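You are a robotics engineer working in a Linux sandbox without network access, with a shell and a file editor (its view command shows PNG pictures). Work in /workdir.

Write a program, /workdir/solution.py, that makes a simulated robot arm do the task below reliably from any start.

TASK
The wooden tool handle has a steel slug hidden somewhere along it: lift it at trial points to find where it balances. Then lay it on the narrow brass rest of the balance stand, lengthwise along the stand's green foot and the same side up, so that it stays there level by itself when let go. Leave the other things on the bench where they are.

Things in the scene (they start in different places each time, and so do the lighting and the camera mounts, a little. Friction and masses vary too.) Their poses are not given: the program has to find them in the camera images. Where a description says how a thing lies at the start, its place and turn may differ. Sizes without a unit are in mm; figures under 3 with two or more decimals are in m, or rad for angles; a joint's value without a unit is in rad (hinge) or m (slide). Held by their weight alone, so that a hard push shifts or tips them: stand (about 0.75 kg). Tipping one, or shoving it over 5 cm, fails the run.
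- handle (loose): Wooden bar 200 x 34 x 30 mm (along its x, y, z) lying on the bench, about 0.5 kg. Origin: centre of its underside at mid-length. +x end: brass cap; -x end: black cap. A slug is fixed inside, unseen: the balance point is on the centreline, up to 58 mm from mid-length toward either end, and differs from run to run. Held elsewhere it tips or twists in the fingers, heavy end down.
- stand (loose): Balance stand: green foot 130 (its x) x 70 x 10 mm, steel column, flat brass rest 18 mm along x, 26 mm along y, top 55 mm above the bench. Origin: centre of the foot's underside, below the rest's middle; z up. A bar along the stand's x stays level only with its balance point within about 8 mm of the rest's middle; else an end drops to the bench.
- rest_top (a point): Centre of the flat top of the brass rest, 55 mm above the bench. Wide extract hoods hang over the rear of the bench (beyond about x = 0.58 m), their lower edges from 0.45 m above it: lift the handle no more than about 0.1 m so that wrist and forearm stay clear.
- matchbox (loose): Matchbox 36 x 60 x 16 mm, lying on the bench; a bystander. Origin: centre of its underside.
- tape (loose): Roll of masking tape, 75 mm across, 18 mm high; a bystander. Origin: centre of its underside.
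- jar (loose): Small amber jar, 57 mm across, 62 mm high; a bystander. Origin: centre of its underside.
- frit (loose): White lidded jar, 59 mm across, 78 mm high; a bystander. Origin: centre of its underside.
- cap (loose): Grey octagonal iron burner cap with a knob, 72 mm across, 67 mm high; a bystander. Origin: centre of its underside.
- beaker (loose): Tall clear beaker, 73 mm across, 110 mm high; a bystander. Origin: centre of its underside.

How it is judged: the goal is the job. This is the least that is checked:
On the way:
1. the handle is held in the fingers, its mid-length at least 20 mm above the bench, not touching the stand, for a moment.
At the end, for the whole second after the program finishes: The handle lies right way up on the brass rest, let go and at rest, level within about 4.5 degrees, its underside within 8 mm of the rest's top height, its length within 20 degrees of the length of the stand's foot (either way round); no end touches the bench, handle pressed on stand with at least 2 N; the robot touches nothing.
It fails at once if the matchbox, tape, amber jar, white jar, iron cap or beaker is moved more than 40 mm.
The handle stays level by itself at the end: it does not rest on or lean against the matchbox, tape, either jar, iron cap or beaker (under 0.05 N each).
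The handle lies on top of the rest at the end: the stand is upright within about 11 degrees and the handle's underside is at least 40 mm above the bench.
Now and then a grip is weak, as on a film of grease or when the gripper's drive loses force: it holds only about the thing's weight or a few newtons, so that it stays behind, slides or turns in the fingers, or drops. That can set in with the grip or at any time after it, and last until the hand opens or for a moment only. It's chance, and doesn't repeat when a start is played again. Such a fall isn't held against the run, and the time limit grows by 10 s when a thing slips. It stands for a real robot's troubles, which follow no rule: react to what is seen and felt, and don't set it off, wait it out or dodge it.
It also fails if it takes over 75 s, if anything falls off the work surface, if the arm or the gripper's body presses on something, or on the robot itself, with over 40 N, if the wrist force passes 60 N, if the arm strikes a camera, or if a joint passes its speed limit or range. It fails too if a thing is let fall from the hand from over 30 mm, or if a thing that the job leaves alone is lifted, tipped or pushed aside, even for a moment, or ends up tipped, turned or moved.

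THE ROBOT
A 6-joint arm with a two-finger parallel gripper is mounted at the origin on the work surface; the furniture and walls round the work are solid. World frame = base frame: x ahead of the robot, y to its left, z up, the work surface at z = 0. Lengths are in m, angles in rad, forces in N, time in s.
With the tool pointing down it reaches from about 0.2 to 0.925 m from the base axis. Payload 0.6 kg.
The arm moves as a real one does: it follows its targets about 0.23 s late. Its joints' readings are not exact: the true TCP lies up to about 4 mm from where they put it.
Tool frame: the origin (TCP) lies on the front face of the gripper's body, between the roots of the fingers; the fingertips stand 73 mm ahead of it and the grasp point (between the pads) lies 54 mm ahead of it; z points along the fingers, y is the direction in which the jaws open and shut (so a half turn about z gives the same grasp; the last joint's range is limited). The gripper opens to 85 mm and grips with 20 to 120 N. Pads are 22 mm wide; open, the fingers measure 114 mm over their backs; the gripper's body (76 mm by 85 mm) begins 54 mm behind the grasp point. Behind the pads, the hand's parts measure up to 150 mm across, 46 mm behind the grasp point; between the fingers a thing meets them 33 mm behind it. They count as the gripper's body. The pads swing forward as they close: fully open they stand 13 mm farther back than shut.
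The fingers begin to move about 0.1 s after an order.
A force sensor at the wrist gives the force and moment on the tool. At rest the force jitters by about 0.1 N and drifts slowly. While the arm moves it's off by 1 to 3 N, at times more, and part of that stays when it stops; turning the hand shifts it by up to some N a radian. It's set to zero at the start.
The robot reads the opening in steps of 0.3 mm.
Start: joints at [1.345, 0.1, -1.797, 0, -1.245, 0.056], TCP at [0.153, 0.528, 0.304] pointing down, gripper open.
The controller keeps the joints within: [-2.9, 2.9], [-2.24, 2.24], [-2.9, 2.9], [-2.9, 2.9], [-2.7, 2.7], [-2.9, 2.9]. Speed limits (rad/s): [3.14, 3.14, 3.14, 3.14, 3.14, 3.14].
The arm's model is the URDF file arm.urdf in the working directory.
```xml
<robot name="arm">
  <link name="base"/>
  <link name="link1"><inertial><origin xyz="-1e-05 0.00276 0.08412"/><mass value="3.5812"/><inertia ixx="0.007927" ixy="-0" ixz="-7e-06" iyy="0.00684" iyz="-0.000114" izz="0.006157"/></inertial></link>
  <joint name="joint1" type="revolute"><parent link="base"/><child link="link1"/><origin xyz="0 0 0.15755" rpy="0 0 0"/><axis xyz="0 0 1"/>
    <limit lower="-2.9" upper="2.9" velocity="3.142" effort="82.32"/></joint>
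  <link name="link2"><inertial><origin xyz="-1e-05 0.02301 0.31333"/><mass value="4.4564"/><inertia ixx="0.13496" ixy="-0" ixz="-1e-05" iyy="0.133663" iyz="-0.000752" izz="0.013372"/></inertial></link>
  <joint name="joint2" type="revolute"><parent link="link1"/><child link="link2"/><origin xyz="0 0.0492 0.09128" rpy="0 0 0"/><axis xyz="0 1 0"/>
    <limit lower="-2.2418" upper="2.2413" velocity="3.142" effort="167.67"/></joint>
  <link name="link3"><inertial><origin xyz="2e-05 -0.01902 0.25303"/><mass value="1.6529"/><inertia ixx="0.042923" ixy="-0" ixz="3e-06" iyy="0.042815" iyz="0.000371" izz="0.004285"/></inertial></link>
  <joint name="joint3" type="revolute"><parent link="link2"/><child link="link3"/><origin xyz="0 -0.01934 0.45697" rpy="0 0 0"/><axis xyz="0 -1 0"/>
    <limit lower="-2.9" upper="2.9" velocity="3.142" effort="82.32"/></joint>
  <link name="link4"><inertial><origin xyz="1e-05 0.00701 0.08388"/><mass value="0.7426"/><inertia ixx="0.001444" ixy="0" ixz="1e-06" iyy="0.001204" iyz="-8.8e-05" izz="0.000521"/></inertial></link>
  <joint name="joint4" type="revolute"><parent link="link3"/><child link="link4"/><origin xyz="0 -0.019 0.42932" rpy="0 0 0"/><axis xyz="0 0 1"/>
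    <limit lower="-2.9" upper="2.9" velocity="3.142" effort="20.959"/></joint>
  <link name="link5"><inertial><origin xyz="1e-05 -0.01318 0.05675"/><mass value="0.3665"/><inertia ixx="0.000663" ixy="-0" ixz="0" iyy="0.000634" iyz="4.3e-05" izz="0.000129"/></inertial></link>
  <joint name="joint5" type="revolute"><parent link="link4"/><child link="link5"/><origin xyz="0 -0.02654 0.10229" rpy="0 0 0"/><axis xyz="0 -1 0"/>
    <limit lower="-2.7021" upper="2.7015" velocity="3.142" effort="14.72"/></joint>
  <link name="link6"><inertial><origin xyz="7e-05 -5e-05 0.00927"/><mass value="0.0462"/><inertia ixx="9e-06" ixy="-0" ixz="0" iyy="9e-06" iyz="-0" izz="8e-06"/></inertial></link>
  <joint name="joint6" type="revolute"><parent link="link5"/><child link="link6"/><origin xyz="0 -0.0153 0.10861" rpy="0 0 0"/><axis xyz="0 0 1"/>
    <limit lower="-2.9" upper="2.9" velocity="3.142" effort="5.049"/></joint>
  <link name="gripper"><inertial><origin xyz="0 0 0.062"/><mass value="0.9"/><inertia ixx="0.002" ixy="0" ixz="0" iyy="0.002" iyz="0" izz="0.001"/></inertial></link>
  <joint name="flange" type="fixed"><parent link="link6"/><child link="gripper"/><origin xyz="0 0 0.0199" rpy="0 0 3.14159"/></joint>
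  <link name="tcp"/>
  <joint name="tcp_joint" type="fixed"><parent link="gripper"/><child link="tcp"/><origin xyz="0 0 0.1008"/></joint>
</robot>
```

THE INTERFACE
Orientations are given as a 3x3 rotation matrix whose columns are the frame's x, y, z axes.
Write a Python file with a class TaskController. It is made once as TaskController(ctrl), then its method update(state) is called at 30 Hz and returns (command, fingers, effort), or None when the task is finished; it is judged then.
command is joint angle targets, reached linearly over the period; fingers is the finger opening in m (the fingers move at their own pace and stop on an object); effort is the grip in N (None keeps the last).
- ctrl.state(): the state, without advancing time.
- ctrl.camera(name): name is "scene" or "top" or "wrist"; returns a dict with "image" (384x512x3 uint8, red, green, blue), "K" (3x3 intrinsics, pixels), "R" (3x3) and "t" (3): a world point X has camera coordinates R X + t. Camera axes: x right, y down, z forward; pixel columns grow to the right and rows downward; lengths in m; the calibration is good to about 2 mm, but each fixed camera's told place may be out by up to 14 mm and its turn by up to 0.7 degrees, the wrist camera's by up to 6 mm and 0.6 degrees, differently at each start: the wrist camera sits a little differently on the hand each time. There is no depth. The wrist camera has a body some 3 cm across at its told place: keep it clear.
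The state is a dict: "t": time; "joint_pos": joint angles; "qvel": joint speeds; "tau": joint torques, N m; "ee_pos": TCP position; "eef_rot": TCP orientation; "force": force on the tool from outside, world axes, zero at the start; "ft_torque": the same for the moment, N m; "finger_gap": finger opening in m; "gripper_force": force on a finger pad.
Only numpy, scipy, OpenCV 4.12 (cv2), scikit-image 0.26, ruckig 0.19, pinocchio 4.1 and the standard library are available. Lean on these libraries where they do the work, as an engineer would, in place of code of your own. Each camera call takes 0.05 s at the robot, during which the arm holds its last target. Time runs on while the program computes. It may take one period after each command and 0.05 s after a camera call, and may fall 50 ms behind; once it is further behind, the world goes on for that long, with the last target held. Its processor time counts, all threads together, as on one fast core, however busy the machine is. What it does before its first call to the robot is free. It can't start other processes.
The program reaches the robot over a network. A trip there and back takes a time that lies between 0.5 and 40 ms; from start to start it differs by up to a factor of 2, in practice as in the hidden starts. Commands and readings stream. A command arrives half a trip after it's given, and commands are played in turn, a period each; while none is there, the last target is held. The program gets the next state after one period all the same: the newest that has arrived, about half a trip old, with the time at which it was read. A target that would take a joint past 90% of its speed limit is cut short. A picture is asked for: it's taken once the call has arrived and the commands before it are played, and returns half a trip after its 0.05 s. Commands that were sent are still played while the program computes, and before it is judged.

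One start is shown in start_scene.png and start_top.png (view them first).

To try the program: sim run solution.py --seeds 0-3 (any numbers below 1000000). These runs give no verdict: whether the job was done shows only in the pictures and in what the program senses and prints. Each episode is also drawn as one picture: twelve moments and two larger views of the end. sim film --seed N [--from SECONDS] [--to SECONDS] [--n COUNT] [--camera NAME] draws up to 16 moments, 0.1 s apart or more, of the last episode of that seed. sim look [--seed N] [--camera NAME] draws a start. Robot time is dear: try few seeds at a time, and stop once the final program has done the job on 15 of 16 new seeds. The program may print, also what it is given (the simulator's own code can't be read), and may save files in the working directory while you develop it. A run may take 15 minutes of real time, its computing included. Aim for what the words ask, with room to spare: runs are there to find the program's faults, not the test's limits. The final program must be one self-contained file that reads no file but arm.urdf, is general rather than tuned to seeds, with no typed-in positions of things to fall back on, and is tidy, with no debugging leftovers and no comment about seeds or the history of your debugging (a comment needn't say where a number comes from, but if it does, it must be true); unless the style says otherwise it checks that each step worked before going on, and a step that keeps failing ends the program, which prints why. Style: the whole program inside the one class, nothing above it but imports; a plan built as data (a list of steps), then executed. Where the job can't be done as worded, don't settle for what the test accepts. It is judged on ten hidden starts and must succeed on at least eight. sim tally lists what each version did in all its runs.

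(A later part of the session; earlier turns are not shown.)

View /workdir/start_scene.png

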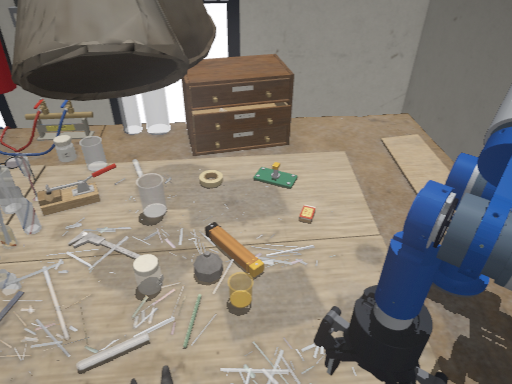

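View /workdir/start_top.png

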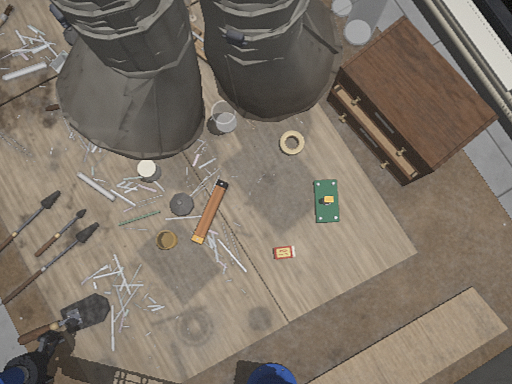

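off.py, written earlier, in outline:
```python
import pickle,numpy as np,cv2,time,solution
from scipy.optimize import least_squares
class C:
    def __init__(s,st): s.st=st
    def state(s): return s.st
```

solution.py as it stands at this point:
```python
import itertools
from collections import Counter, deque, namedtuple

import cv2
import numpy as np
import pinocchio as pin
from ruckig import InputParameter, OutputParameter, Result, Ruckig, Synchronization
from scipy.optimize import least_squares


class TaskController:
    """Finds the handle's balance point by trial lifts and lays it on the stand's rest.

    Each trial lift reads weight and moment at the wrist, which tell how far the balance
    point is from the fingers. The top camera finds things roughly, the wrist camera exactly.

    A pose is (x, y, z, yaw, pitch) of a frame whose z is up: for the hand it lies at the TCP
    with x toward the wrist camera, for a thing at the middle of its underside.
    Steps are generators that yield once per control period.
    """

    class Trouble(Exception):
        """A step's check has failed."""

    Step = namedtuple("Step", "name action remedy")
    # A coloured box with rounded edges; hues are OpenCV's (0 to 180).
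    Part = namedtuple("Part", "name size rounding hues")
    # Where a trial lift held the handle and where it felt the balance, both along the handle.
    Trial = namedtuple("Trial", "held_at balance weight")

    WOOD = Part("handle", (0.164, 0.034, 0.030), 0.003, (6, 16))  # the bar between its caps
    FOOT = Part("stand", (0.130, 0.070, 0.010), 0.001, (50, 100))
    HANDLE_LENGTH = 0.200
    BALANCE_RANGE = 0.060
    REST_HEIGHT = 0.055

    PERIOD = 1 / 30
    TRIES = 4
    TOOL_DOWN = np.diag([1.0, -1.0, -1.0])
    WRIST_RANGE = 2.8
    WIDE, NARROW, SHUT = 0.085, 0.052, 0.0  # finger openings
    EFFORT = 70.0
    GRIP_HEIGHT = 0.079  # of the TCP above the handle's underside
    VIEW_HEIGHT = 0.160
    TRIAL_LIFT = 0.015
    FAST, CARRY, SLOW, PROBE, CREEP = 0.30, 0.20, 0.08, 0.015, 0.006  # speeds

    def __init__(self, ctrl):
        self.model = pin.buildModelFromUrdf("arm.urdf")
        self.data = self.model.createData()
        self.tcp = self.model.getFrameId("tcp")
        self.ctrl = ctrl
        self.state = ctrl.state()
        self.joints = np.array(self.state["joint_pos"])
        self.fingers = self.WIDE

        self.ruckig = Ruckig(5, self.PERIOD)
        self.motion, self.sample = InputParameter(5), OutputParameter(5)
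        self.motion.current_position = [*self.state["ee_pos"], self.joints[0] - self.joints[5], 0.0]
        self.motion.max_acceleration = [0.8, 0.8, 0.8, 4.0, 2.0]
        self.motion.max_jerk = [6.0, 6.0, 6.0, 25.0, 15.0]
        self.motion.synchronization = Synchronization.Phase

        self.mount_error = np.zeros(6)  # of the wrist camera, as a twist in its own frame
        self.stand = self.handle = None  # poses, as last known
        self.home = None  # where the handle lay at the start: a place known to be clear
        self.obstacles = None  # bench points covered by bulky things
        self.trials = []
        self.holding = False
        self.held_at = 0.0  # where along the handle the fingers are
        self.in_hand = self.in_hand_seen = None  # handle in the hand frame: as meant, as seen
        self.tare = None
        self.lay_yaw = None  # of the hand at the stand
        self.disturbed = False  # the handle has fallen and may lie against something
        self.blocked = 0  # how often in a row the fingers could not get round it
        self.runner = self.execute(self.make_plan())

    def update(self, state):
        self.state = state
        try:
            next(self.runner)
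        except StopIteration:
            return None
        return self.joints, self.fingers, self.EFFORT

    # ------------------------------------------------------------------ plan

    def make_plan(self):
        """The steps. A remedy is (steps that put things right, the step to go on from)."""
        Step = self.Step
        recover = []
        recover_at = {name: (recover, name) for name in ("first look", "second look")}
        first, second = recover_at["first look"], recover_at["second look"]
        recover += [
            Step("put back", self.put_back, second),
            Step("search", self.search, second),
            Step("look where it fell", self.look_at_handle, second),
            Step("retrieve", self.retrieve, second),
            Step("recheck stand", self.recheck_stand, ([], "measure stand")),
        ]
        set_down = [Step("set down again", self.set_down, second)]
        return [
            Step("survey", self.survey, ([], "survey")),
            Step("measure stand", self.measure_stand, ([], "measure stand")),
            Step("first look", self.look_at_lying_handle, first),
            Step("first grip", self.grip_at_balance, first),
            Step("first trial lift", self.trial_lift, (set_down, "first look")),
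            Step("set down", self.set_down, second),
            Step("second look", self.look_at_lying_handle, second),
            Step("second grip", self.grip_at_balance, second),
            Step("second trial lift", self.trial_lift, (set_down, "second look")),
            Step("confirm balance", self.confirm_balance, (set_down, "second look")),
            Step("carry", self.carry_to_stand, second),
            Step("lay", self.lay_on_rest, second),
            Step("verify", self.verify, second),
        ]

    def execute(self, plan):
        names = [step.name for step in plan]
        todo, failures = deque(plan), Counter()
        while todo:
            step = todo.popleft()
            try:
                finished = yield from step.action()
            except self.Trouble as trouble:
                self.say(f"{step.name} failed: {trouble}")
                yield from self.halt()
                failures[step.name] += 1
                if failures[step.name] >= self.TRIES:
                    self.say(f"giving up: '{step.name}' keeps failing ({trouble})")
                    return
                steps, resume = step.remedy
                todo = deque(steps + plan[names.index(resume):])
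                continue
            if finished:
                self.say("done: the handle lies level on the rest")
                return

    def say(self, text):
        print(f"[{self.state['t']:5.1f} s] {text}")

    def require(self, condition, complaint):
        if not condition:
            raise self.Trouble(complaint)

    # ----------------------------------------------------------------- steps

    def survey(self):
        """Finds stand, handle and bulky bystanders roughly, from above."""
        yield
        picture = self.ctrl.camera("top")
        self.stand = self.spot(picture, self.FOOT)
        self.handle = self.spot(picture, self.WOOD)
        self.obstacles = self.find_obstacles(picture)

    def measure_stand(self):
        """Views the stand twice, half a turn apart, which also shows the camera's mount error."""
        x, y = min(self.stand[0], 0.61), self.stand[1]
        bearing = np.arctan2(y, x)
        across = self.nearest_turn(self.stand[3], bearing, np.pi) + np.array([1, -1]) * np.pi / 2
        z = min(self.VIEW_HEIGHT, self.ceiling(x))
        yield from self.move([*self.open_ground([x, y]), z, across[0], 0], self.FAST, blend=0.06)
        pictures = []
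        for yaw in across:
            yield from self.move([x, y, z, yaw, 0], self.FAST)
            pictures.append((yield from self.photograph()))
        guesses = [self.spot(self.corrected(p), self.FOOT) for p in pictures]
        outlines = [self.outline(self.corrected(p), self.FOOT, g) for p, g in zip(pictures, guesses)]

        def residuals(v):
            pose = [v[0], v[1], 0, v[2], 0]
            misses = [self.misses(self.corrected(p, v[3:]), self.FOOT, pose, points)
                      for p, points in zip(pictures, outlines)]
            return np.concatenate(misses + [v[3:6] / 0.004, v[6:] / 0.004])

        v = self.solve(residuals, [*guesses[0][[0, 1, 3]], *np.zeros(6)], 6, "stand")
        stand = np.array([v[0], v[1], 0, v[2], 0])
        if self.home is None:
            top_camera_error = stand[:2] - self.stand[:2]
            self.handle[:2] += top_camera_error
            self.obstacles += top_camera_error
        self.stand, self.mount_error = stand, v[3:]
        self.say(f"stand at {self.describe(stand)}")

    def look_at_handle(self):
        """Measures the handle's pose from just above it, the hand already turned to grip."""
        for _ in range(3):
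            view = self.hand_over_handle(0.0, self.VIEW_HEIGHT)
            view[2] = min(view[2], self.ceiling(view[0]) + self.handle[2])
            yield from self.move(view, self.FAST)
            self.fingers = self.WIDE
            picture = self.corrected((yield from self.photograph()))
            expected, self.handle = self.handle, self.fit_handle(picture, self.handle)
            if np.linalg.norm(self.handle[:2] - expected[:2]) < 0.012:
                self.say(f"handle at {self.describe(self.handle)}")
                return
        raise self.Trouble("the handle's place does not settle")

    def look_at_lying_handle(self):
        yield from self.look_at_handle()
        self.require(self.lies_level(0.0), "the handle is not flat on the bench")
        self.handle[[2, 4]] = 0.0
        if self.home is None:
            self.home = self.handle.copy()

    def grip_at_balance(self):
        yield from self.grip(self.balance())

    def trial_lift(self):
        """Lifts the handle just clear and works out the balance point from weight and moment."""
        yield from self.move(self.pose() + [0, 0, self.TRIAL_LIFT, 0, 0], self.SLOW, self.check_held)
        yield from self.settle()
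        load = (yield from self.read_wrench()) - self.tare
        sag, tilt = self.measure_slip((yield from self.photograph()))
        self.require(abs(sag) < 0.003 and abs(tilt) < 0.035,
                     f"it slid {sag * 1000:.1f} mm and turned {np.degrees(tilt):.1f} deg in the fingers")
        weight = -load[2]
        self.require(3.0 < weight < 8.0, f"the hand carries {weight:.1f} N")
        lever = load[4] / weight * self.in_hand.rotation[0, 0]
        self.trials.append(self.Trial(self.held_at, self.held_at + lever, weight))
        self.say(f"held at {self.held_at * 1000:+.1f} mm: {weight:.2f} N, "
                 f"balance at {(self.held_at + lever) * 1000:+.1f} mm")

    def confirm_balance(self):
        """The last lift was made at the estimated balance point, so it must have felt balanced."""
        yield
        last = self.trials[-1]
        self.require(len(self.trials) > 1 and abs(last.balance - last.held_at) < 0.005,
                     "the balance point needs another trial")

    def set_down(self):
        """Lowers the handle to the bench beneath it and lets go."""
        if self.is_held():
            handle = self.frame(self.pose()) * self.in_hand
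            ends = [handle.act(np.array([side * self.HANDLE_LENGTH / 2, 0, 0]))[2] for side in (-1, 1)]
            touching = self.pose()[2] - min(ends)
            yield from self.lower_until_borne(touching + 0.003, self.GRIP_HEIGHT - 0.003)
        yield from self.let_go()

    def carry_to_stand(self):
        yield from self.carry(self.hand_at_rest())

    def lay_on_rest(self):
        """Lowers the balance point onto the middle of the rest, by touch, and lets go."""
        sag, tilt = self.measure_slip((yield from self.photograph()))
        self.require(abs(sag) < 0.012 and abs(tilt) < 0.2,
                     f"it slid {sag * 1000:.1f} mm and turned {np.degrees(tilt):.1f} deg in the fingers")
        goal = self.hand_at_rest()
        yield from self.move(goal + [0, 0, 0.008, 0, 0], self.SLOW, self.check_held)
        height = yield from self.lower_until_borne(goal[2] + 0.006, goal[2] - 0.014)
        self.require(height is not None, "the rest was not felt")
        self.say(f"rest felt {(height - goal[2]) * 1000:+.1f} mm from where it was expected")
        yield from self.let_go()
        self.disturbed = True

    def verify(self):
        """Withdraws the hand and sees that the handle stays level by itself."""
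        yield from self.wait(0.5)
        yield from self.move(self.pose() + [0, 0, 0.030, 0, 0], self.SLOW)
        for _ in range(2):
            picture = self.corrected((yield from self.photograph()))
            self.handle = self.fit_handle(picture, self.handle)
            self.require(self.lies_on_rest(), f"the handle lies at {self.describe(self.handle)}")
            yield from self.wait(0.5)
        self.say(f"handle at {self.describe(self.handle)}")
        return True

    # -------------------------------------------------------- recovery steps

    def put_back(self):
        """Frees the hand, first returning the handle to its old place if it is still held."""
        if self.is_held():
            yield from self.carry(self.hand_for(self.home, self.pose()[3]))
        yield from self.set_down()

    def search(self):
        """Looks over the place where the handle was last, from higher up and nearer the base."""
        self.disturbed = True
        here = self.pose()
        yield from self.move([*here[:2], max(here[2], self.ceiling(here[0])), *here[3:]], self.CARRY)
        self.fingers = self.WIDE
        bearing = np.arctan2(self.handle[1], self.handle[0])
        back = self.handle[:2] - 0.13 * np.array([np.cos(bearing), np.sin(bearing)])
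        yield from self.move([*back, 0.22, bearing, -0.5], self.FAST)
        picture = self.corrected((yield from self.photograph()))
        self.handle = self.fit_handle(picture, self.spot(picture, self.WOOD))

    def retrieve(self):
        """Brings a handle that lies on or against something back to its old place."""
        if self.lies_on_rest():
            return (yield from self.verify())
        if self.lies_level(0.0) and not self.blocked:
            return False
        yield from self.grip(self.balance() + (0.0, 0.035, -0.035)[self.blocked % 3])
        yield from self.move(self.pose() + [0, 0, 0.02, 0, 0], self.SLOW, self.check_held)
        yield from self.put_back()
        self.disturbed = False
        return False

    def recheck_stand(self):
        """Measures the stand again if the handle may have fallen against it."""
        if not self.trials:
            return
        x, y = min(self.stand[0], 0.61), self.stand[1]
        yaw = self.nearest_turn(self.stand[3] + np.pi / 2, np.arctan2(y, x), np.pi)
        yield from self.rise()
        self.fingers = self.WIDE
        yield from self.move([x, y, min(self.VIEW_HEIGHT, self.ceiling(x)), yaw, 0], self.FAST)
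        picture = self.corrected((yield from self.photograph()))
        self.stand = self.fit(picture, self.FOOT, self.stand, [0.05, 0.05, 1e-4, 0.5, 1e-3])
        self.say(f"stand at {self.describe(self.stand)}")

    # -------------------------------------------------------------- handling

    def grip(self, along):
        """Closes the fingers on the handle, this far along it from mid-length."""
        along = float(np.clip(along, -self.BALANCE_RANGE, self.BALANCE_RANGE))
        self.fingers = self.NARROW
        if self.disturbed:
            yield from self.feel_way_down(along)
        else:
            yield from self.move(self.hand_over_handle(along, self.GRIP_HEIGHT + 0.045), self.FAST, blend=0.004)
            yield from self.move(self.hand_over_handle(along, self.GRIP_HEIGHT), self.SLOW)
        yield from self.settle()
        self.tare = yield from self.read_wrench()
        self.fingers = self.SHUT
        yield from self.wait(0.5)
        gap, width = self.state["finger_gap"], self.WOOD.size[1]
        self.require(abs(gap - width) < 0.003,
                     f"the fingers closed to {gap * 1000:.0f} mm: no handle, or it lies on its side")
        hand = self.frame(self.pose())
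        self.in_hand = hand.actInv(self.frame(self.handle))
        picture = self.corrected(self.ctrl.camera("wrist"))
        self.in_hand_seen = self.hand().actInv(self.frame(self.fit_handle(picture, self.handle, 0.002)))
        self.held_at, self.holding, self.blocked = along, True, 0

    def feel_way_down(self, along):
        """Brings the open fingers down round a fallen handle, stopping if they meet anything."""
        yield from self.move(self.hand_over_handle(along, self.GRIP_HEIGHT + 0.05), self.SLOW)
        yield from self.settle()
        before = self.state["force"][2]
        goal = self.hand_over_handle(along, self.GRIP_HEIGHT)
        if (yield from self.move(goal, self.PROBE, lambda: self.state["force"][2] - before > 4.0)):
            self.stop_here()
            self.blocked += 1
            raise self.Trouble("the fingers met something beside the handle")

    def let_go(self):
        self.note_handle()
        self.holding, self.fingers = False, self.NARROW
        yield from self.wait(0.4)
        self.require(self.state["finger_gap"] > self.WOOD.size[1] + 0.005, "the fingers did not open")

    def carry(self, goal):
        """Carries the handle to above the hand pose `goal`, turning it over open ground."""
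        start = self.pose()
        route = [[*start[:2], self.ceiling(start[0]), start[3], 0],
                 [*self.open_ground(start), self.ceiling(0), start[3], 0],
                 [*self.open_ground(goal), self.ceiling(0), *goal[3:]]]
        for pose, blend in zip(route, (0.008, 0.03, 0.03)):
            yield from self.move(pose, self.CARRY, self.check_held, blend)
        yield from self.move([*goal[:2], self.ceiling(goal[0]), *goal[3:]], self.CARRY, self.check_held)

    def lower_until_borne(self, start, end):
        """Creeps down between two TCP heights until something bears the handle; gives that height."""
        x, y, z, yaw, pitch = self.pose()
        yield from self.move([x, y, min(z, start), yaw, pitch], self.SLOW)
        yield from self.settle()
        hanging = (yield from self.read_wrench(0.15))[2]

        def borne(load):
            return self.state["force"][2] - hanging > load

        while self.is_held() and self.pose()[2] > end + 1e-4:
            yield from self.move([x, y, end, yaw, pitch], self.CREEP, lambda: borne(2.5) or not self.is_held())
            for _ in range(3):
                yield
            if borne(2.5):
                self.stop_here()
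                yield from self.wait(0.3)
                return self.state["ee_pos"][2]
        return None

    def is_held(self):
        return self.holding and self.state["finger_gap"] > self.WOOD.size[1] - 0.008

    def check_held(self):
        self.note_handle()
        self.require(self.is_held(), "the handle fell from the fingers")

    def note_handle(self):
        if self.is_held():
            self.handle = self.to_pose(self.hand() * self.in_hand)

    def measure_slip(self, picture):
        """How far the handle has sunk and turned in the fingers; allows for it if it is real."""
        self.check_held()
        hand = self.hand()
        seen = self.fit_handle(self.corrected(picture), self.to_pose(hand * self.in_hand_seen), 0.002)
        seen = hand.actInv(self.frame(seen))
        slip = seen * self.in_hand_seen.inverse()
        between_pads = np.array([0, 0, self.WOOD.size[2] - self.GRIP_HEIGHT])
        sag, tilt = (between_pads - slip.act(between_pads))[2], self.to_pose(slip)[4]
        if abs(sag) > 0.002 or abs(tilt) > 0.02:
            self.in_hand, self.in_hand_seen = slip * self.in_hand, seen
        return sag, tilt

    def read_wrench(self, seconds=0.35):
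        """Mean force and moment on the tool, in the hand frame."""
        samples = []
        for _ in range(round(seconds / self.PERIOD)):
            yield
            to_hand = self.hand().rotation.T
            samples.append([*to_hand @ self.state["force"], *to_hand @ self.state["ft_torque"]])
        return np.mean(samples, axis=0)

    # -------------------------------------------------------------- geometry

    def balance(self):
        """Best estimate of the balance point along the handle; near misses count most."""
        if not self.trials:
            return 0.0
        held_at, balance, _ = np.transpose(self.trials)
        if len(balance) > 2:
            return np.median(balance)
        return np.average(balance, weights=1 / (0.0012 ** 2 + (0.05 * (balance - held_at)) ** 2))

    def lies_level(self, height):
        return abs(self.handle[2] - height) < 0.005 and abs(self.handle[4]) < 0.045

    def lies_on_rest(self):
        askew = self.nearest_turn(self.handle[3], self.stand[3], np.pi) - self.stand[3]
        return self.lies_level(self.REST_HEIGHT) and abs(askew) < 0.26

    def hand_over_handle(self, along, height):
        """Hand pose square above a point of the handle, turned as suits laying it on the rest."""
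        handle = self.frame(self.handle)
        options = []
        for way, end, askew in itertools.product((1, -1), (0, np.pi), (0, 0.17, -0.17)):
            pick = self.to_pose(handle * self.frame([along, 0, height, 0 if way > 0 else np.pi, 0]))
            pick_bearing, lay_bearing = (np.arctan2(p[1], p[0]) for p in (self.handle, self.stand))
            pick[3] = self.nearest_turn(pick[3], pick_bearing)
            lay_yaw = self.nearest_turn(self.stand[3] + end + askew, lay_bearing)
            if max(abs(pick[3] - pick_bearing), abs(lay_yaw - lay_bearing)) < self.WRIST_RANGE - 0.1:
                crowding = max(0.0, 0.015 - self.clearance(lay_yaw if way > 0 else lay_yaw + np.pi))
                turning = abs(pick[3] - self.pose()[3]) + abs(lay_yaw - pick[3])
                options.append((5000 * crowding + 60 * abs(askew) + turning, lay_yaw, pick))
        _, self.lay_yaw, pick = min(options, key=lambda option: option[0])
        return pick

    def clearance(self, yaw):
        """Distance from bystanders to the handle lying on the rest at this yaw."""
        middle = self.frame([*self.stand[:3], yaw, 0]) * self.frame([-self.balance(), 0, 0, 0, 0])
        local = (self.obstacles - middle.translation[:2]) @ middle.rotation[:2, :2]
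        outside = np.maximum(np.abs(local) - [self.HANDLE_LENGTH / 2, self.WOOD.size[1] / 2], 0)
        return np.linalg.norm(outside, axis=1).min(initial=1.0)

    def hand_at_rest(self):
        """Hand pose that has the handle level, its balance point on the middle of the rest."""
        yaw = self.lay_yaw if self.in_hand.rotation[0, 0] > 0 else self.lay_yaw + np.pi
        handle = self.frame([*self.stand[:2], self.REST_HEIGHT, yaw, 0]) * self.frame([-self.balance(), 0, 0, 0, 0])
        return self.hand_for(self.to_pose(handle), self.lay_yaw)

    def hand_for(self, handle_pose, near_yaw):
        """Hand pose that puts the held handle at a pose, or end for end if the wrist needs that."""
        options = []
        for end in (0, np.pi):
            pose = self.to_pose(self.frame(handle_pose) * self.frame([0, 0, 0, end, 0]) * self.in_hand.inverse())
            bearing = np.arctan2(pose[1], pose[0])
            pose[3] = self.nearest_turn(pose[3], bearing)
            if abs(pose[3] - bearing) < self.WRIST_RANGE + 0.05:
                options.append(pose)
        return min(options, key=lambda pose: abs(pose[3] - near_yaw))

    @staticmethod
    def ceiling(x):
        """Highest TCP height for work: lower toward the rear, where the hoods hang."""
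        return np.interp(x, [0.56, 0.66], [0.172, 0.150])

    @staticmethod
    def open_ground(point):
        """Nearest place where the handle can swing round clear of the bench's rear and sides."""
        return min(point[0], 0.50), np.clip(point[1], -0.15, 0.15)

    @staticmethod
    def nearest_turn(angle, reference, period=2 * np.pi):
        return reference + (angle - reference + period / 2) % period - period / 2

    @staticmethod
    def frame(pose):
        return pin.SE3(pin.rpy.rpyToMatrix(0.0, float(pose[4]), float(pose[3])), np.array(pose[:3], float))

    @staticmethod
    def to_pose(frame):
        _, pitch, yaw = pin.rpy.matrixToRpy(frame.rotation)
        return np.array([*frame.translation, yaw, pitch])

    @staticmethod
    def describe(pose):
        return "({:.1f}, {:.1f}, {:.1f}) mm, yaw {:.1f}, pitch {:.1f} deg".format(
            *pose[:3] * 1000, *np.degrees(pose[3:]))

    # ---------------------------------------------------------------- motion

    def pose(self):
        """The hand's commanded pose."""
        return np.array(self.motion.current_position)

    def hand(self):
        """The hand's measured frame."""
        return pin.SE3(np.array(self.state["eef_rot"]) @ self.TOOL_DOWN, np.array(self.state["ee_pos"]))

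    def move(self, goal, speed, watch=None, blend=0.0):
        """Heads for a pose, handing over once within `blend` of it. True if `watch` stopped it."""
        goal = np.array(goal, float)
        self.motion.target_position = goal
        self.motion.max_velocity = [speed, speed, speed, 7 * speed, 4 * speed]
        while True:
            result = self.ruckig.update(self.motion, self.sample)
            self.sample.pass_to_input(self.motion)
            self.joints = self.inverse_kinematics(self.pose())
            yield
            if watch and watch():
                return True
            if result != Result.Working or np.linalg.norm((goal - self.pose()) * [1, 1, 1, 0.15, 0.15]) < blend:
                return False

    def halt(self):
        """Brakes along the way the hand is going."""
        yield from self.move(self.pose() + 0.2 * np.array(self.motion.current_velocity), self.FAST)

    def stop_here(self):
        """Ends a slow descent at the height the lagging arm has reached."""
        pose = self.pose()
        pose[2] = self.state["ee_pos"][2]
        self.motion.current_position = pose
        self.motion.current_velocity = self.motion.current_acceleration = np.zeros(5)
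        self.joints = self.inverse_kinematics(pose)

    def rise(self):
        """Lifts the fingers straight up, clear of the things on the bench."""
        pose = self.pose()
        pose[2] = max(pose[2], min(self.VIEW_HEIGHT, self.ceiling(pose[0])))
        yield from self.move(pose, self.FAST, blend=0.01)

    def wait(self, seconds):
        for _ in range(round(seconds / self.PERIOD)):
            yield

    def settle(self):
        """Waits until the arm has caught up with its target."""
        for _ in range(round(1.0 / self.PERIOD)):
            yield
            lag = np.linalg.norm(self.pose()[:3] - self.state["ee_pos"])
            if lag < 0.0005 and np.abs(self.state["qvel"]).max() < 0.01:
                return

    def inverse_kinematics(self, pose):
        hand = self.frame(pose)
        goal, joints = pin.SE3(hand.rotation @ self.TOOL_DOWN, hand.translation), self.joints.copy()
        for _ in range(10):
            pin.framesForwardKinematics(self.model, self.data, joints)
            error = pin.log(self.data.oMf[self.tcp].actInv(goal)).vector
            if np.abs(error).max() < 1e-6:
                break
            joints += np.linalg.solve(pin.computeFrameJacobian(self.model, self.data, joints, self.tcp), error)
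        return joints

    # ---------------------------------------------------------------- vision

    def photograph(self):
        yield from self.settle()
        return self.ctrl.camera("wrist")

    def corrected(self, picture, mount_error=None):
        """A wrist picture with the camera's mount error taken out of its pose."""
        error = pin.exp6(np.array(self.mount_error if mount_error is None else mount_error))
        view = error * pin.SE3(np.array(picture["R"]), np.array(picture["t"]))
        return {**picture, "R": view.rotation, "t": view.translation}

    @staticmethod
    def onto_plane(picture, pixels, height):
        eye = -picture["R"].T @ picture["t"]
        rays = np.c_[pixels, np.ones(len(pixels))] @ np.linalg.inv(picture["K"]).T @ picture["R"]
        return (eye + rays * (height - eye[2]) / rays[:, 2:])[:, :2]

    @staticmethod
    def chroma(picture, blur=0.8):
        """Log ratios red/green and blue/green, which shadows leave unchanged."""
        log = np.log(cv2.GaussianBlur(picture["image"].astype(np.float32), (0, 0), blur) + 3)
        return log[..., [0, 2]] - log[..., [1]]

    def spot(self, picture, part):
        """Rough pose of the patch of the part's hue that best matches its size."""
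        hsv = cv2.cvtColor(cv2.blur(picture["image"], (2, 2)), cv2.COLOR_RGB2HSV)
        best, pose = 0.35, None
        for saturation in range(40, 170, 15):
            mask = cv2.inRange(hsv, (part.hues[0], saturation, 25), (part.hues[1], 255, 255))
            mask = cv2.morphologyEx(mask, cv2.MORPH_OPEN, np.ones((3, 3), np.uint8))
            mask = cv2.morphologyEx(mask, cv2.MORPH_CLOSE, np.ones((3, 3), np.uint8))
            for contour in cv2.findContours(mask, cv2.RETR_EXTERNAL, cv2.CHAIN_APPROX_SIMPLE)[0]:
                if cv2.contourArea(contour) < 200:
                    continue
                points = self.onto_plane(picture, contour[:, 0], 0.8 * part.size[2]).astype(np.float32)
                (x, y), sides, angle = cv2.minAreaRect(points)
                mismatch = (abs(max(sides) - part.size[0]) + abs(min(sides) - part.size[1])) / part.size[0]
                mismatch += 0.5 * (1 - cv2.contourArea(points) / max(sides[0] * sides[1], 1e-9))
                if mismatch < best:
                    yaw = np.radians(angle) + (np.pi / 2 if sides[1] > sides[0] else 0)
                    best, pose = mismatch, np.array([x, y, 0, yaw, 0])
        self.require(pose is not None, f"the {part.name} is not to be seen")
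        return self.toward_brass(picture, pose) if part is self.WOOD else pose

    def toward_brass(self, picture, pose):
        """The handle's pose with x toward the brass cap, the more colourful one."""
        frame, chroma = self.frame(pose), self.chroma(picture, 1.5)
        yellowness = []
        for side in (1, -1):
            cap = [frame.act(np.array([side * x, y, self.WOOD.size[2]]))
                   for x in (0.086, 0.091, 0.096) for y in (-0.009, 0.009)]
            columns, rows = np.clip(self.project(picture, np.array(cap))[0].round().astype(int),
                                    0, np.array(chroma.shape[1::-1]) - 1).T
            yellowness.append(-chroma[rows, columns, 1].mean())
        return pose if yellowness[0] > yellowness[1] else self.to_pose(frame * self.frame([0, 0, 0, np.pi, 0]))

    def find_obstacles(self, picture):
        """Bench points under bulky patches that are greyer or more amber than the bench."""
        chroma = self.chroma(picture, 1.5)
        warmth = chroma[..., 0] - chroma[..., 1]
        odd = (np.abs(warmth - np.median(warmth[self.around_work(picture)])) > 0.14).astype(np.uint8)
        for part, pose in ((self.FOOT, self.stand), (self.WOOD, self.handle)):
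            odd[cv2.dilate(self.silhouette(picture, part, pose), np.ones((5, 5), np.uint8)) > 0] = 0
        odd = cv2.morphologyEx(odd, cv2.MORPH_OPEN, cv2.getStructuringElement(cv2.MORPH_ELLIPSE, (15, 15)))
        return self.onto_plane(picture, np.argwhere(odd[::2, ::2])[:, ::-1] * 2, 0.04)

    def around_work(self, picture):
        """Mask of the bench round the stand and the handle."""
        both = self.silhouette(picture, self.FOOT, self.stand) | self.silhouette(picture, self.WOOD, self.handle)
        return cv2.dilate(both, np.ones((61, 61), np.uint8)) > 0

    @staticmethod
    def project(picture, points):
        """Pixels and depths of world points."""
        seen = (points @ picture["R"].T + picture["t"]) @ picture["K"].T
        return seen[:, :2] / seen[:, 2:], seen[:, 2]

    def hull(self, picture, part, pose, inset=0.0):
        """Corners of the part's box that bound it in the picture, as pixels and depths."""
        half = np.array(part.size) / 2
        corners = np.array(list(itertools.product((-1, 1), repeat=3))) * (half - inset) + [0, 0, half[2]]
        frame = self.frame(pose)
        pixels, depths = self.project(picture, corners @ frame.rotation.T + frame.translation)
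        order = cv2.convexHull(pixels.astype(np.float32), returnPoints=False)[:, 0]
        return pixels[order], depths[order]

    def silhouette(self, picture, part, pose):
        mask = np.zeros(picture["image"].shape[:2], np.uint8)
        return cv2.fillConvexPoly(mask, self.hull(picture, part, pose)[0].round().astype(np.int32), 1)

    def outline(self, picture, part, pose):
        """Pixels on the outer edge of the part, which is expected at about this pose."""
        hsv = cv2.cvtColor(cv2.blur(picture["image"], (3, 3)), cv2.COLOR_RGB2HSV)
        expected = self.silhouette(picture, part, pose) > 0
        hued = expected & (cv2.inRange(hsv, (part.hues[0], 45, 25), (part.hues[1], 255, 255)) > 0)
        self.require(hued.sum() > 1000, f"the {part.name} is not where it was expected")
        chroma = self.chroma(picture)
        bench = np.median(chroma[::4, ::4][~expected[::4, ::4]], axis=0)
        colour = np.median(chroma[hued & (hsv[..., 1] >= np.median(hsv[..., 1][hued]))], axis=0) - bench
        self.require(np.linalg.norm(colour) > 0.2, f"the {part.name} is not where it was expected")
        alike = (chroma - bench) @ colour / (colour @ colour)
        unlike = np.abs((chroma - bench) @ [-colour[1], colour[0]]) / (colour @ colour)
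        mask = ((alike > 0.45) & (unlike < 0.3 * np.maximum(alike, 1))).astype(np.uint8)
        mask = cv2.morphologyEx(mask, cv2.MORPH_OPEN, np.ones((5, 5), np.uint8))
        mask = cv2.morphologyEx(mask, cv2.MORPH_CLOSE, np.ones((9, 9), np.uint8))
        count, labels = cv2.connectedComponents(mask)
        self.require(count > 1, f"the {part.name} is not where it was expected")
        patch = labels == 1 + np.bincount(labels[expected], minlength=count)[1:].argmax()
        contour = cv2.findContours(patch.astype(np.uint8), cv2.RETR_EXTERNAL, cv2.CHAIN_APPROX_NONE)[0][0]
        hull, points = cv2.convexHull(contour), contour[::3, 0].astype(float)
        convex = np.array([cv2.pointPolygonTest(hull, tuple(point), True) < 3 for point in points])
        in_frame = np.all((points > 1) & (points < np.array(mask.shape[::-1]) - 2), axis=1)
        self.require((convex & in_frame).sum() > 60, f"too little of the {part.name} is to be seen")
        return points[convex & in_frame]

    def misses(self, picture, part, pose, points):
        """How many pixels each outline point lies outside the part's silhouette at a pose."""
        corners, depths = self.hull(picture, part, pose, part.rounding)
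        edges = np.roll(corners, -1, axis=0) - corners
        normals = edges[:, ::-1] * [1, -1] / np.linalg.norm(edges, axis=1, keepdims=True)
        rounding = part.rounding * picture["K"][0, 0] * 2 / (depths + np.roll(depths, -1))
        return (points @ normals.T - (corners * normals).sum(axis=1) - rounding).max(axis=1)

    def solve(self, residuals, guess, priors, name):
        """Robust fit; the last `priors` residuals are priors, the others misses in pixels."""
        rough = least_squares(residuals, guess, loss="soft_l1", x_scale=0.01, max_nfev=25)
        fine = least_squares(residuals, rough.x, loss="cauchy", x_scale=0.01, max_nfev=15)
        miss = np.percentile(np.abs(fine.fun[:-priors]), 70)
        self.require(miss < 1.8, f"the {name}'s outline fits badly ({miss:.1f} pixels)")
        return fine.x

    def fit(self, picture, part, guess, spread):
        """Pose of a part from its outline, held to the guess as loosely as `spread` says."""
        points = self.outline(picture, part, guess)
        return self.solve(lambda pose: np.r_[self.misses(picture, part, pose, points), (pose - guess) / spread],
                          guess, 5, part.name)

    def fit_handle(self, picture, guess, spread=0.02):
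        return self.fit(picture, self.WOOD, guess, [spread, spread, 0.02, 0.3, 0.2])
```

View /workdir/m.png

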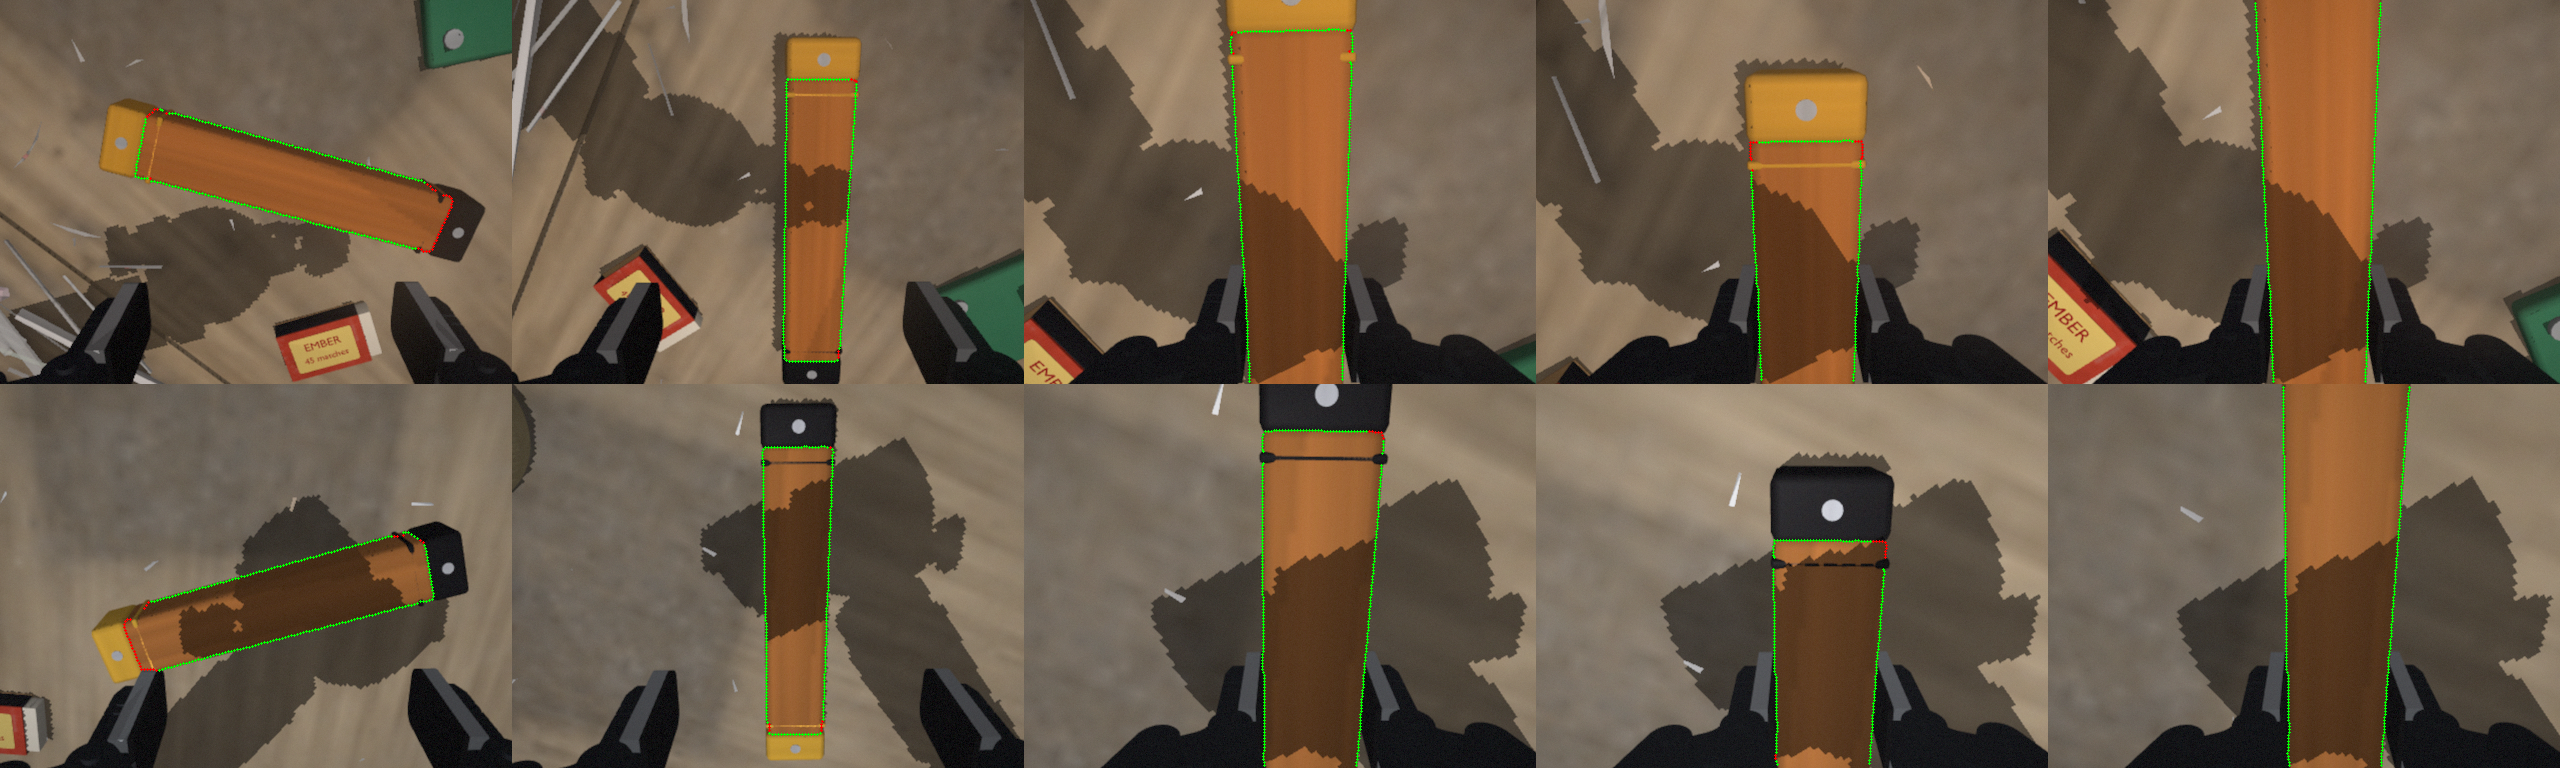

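```bash
cd /workdir; cat > shape.py <<'E'
from off import *
D=[]
for f in ['d/p1_786.pkl','d/p1_688.pkl']:
    log,pics=pickle.load(open(f,'rb')); s=T(C(log[0]))
    S=[(p,s.outline(p,s.FOOT,s.spot(p,s.FOOT))) for p in pics[2:5]]
    h=s.spot(pics[6],s.WOOD); H=[(p,s.outline(p,s.WOOD,h)) for p in pics[5:8]]
    H2=[(p,s.outline(p,s.WOOD,h)) for p in (pics[11],pics[15])]
    D.append((s.spot(pics[4],s.FOOT),h,S,H,H2))
def res(v,show=False):
    F=T.Part('f',tuple(v[:3]),v[3],0); W=T.Part('w',tuple(v[4:7]),v[7],0); r=[]
    for j,(a,h,S,H,H2) in enumerate(D):
        u=v[8+15*j:23+15*j]; m=u[9:]
        rr=[s.misses(s.corrected(p,m),F,[u[0],u[1],0,u[2],0],k) for p,k in S]+[s.misses(s.corrected(p,m),W,[u[3],u[4],0,u[5],0],k) for p,k in H]+[s.misses(s.corrected(p,m),W,[u[6],u[7],0,u[8],0],k) for p,k in H2]
        if show:
            print(u,[np.percentile(abs(x),70).round(2) for x in rr])
            for (p,k),e in zip(S+H[:2],rr):
                im=p['image'][...,::-1].copy()
                for q,x in zip(k,e): cv2.circle(im,tuple(q.astype(int)),1,(0,255,0) if abs(x)<.7 else (0,0,255) if x>0 else (255,0,0),-1)
                ims.append(im)
        r+=[np.arcsinh(x) for x in rr]+[m[:3]/.002,m[3:]/.002]
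    r.append((v[[0,4]]-[.13,.16])/[1e-4,1e-2])
    return np.concatenate(r)
v0=np.r_[.13,.07,.01,.001,.16,.034,.03,.003,*np.concatenate([np.r_[a[[0,1,3]],h[[0,1,3]],h[[0,1,3]],np.zeros(6)] for a,h,*_ in D])]
ims=[]
v=least_squares(res,v0,x_scale=.01).x; print(v[:8]*1000); res(v,True)
cv2.imwrite('m.png',np.vstack([np.hstack(ims[:4]),np.hstack(ims[5:9])]))
E
OMP_NUM_THREADS=1 python3 shape.py
```

View /workdir/m.png

```text
[129.7702  69.3421  -1.642    0.9828 163.6047  33.3119  20.3785  -0.9557]
[ 0.5833 -0.1638  3.0808  0.4833 -0.0429  1.0442  0.4778 -0.0459  1.0607 -0.0036  0.0039 -0.0074 -0.0074 -0.0005  0.0094] [np.float64(0.4), np.float64(0.45), np.float64(0.42), np.float64(0.74), np.float64(0.73), np.float64(0.34), np.float64(0.6), np.float64(0.45)]
[ 0.4842  0.12    0.1703  0.5057 -0.1534  2.483   0.4994 -0.1513  2.479   0.0026  0.0064 -0.0081 -0.0016 -0.0033 -0.0183] [np.float64(0.47), np.float64(0.4), np.float64(0.4), np.float64(0.57), np.float64(0.52), np.float64(0.42), np.float64(0.58), np.float64(0.49)]
```

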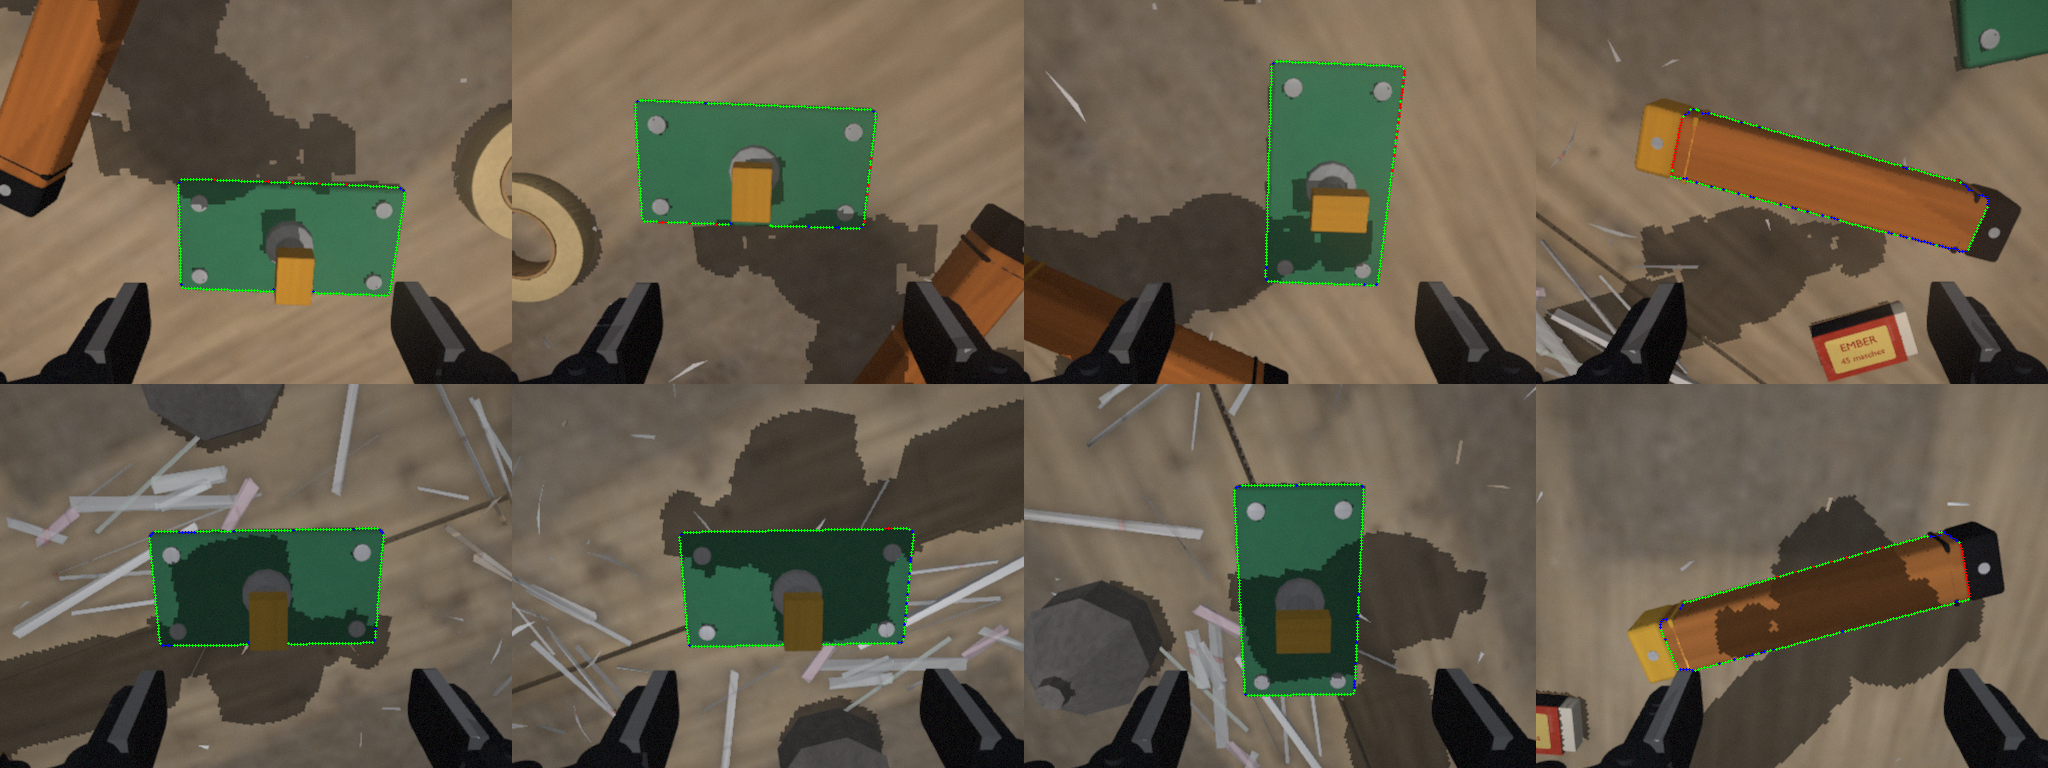

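```bash
cd /workdir; python3 - <<'E'
s=open('solution.py').read()
old=s[s.index("        rounding = part.rounding * picture"):s.index("    def fit_handle")]
new='''        lines = np.c_[normals, -(corners * normals).sum(axis=1)]
        planes = lines @ picture["K"] @ picture["R"] @ self.frame(pose).rotation
        bulge = np.linalg.norm(planes * part.rounding, axis=1) * 2 / (depths + np.roll(depths, -1))
        return (points @ normals.T + lines[:, 2] - bulge).max(axis=1) + 0.5

    def solve(self, misses, guess, spread, part):
        """Values that fit an outline, stray points aside, and stay within about `spread` of a guess."""
        def residuals(values, keep):
            return np.r_[np.arcsinh(misses(values)[keep]), self.PRIOR_WEIGHT * (values - guess) / spread]

        values = least_squares(residuals, guess, x_scale=0.01, max_nfev=25, args=(slice(None),)).x
        keep = np.abs(misses(values)) < 2.0
        self.require(keep.mean() > 0.65, f"the {part.name}'s outline fits badly")
        return least_squares(residuals, values, x_scale=0.01, max_nfev=10, args=(keep,)).x

    def fit(self, picture, part, guess, spread):
        points = self.outline(picture, part, guess)
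        return self.solve(lambda pose: self.misses(picture, part, pose, points), guess, spread, part)

'''
s=s.replace(old,new)
old=s[s.index("        def residuals(v):\n            pose"):s.index("        stand = np.array([v[0]")]
new='''        def misses(v):
            return np.concatenate([self.misses(self.corrected(p, v[3:]), self.FOOT, [*v[:2], 0, v[2], 0], points)
                                   for p, points in zip(pictures, outlines)])

        guess = np.r_[guesses[0][[0, 1, 3]], np.zeros(6)]
        v = self.solve(misses, guess, [0.05, 0.05, 0.5, *[0.005] * 6], self.FOOT)
'''
s=s.replace(old,new)
s=s.replace("    PERIOD = 1 / 30\n","    PRIOR_WEIGHT = 3.0  # makes up for neighbouring outline points erring alike\n\n    PERIOD = 1 / 30\n")
s=s.replace("(0.164, 0.034, 0.030), 0.003,","(0.164, 0.034, 0.030), (0.0, 0.005, 0.005),").replace("0.010), 0.001,","0.010), (0.003, 0.003, 0.003),")
s=s.replace("(half - inset)","(half - np.array(inset))")
open('solution.py','w').write(s)
s=open('shape.py').read()
s=s.replace("F=T.Part('f',tuple(v[:3]),v[3],0); W=T.Part('w',tuple(v[4:7]),v[7],0)","F=T.Part('f',(v[0],v[1],.01),(v[2],v[2],v[3]),0); W=T.Part('w',(v[4],v[5],.03),(0,v[6],v[7]),0)")
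s=s.replace("v0=np.r_[.13,.07,.01,.001,.16,.034,.03,.003","v0=np.r_[.13,.07,.003,.003,.164,.034,.004,.004").replace("r.append((v[[0,4]]-[.13,.16])/[1e-4,1e-2])","r.append((v[[0,1,2,6]]-[.13,.07,v[3],v[7]])/1e-5)")
open('shape.py','w').write(s)
E
OMP_NUM_THREADS=1 python3 shape.py; OMP_NUM_THREADS=1 python3 off.py
```

```text
[130.0002  69.9953   3.956    3.9567 161.564   32.905    0.4016   0.4065]
[ 0.5833 -0.1637  3.0801  0.4835 -0.042   1.0431  0.4777 -0.0457  1.06   -0.0034  0.0023 -0.0026 -0.0062 -0.001   0.0085] [np.float64(0.4), np.float64(0.51), np.float64(0.5), np.float64(1.71), np.float64(0.49), np.float64(0.39), np.float64(0.64), np.float64(0.46)]
[ 0.4842  0.12    0.1713  0.5064 -0.154   2.4845  0.4994 -0.1512  2.4799  0.0023  0.0045 -0.0033 -0.0015 -0.0026 -0.0171] [np.float64(0.47), np.float64(0.4), np.float64(0.48), np.float64(1.84), np.float64(0.61), np.float64(0.5), np.float64(0.65), np.float64(0.49)]
survey 0.03400772499999999 [ 0.569  -0.1444  0.      3.1089  0.    ] [ 0.4691 -0.0249  0.      1.0311  0.    ]
[  0.0 s] stand at (583.1, -163.9, 0.0) mm, yaw 176.0, pitch 0.0 deg
0.06974812800000002 [-0.0036  0.004  -0.0018  0.0003 -0.0002  0.0003] [ 0.4833 -0.0444  0.      1.0311  0.    ]
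third (583.3, -163.8, 0.4) mm, yaw 176.0, pitch 0.5 deg
handle (483.2, -42.3, -1.1) mm, yaw 59.1, pitch -1.2 deg 0.02s 238 [0.2973 0.4275 0.7377]
handle (482.8, -43.5, -0.2) mm, yaw 59.5, pitch -2.8 deg 0.02s 228 [0.266  0.4652 0.7956]
open (484.1, -41.0, 1.1) mm, yaw 59.7, pitch -6.2 deg 0.02s 270 [0.2385 0.3394 0.5245]
shut (481.6, -39.6, 1.1) mm, yaw 60.7, pitch -6.2 deg 0.02s 270 [0.2671 0.3802 0.5285]
up8 (480.9, -39.5, 8.7) mm, yaw 60.6, pitch -6.6 deg 0.02s 270 [0.2872 0.4109 0.6358]
up30 (480.9, -39.5, 30.7) mm, yaw 60.6, pitch -6.6 deg 0.02s 270 [0.286  0.4115 0.6464]
open (478.6, -43.8, 0.7) mm, yaw 60.7, pitch -6.5 deg 0.02s 195 [0.2957 0.4495 0.7786]
shut (479.5, -44.0, 0.6) mm, yaw 60.3, pitch -6.5 deg 0.02s 195 [0.3072 0.4708 0.9601]
up8 (479.0, -43.8, 7.7) mm, yaw 60.3, pitch -7.5 deg 0.02s 197 [0.3034 0.5076 0.9803]
up30 (479.1, -43.8, 29.9) mm, yaw 60.3, pitch -7.4 deg 0.02s 195 [0.3038 0.473  0.8418]
open (480.0, -41.9, 1.0) mm, yaw 60.4, pitch -6.8 deg 0.02s 253 [0.25   0.3576 0.5   ]
shut (479.8, -41.8, 1.0) mm, yaw 60.2, pitch -6.9 deg 0.02s 254 [0.2608 0.3812 0.5628]
up8 (479.4, -41.6, 8.6) mm, yaw 60.2, pitch -6.9 deg 0.02s 254 [0.2605 0.3816 0.523 ]
up30 (479.4, -41.6, 30.5) mm, yaw 60.2, pitch -7.2 deg 0.02s 254 [0.2577 0.3855 0.5745]
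survey 0.022805462 [0.4876 0.1202 0.     0.1749 0.    ] [ 0.5089 -0.1543  0.      2.4863  0.    ]
[  0.0 s] stand at (484.3, 119.9, 0.0) mm, yaw 10.8, pitch 0.0 deg
0.06338756499999998 [ 0.0017  0.005  -0.0018  0.001  -0.0001 -0.0001] [ 0.5055 -0.1546  0.      2.4863  0.    ]
third (484.3, 119.8, 0.1) mm, yaw 10.7, pitch -0.1 deg
handle (506.1, -154.2, -0.0) mm, yaw 144.2, pitch 2.1 deg 0.02s 229 [0.2921 0.4568 0.7323]
handle (505.3, -153.8, 1.6) mm, yaw 143.5, pitch 4.4 deg 0.02s 231 [0.3068 0.4747 0.797 ]
open (505.9, -154.9, 2.0) mm, yaw 143.6, pitch 6.4 deg 0.02s 258 [0.226  0.3775 0.5913]
shut (504.9, -157.0, 1.5) mm, yaw 143.3, pitch 6.8 deg 0.02s 257 [0.3599 0.5057 0.7105]
up8 (504.4, -156.8, 9.0) mm, yaw 143.3, pitch 7.3 deg 0.02s 256 [0.3049 0.5027 0.7605]
up30 (504.4, -156.7, 31.0) mm, yaw 143.3, pitch 7.4 deg 0.02s 257 [0.3009 0.5219 0.737 ]
open (500.2, -151.3, 11.8) mm, yaw 141.4, pitch -5.0 deg 0.02s 182 [0.7568 1.4134 3.4912]
shut (501.1, -154.0, 0.2) mm, yaw 143.8, pitch 8.0 deg 0.02s 181 [0.3247 0.5098 1.1611]
up8 (500.7, -154.0, 7.5) mm, yaw 143.8, pitch 8.8 deg 0.02s 182 [0.3139 0.514  1.0085]
up30 (500.7, -154.0, 29.2) mm, yaw 143.8, pitch 8.8 deg 0.02s 184 [0.3056 0.4981 1.0162]
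open (503.9, -155.6, 1.8) mm, yaw 143.6, pitch 7.1 deg 0.02s 253 [0.2418 0.3508 0.5151]
shut (503.7, -156.0, 1.6) mm, yaw 143.8, pitch 7.3 deg 0.02s 254 [0.289  0.4301 0.6548]
up8 (503.6, -156.1, 9.3) mm, yaw 143.8, pitch 7.5 deg 0.02s 254 [0.3037 0.4353 0.6847]
up30 (503.6, -156.1, 31.3) mm, yaw 143.8, pitch 7.5 deg 0.02s 254 [0.296  0.4309 0.6771]
```

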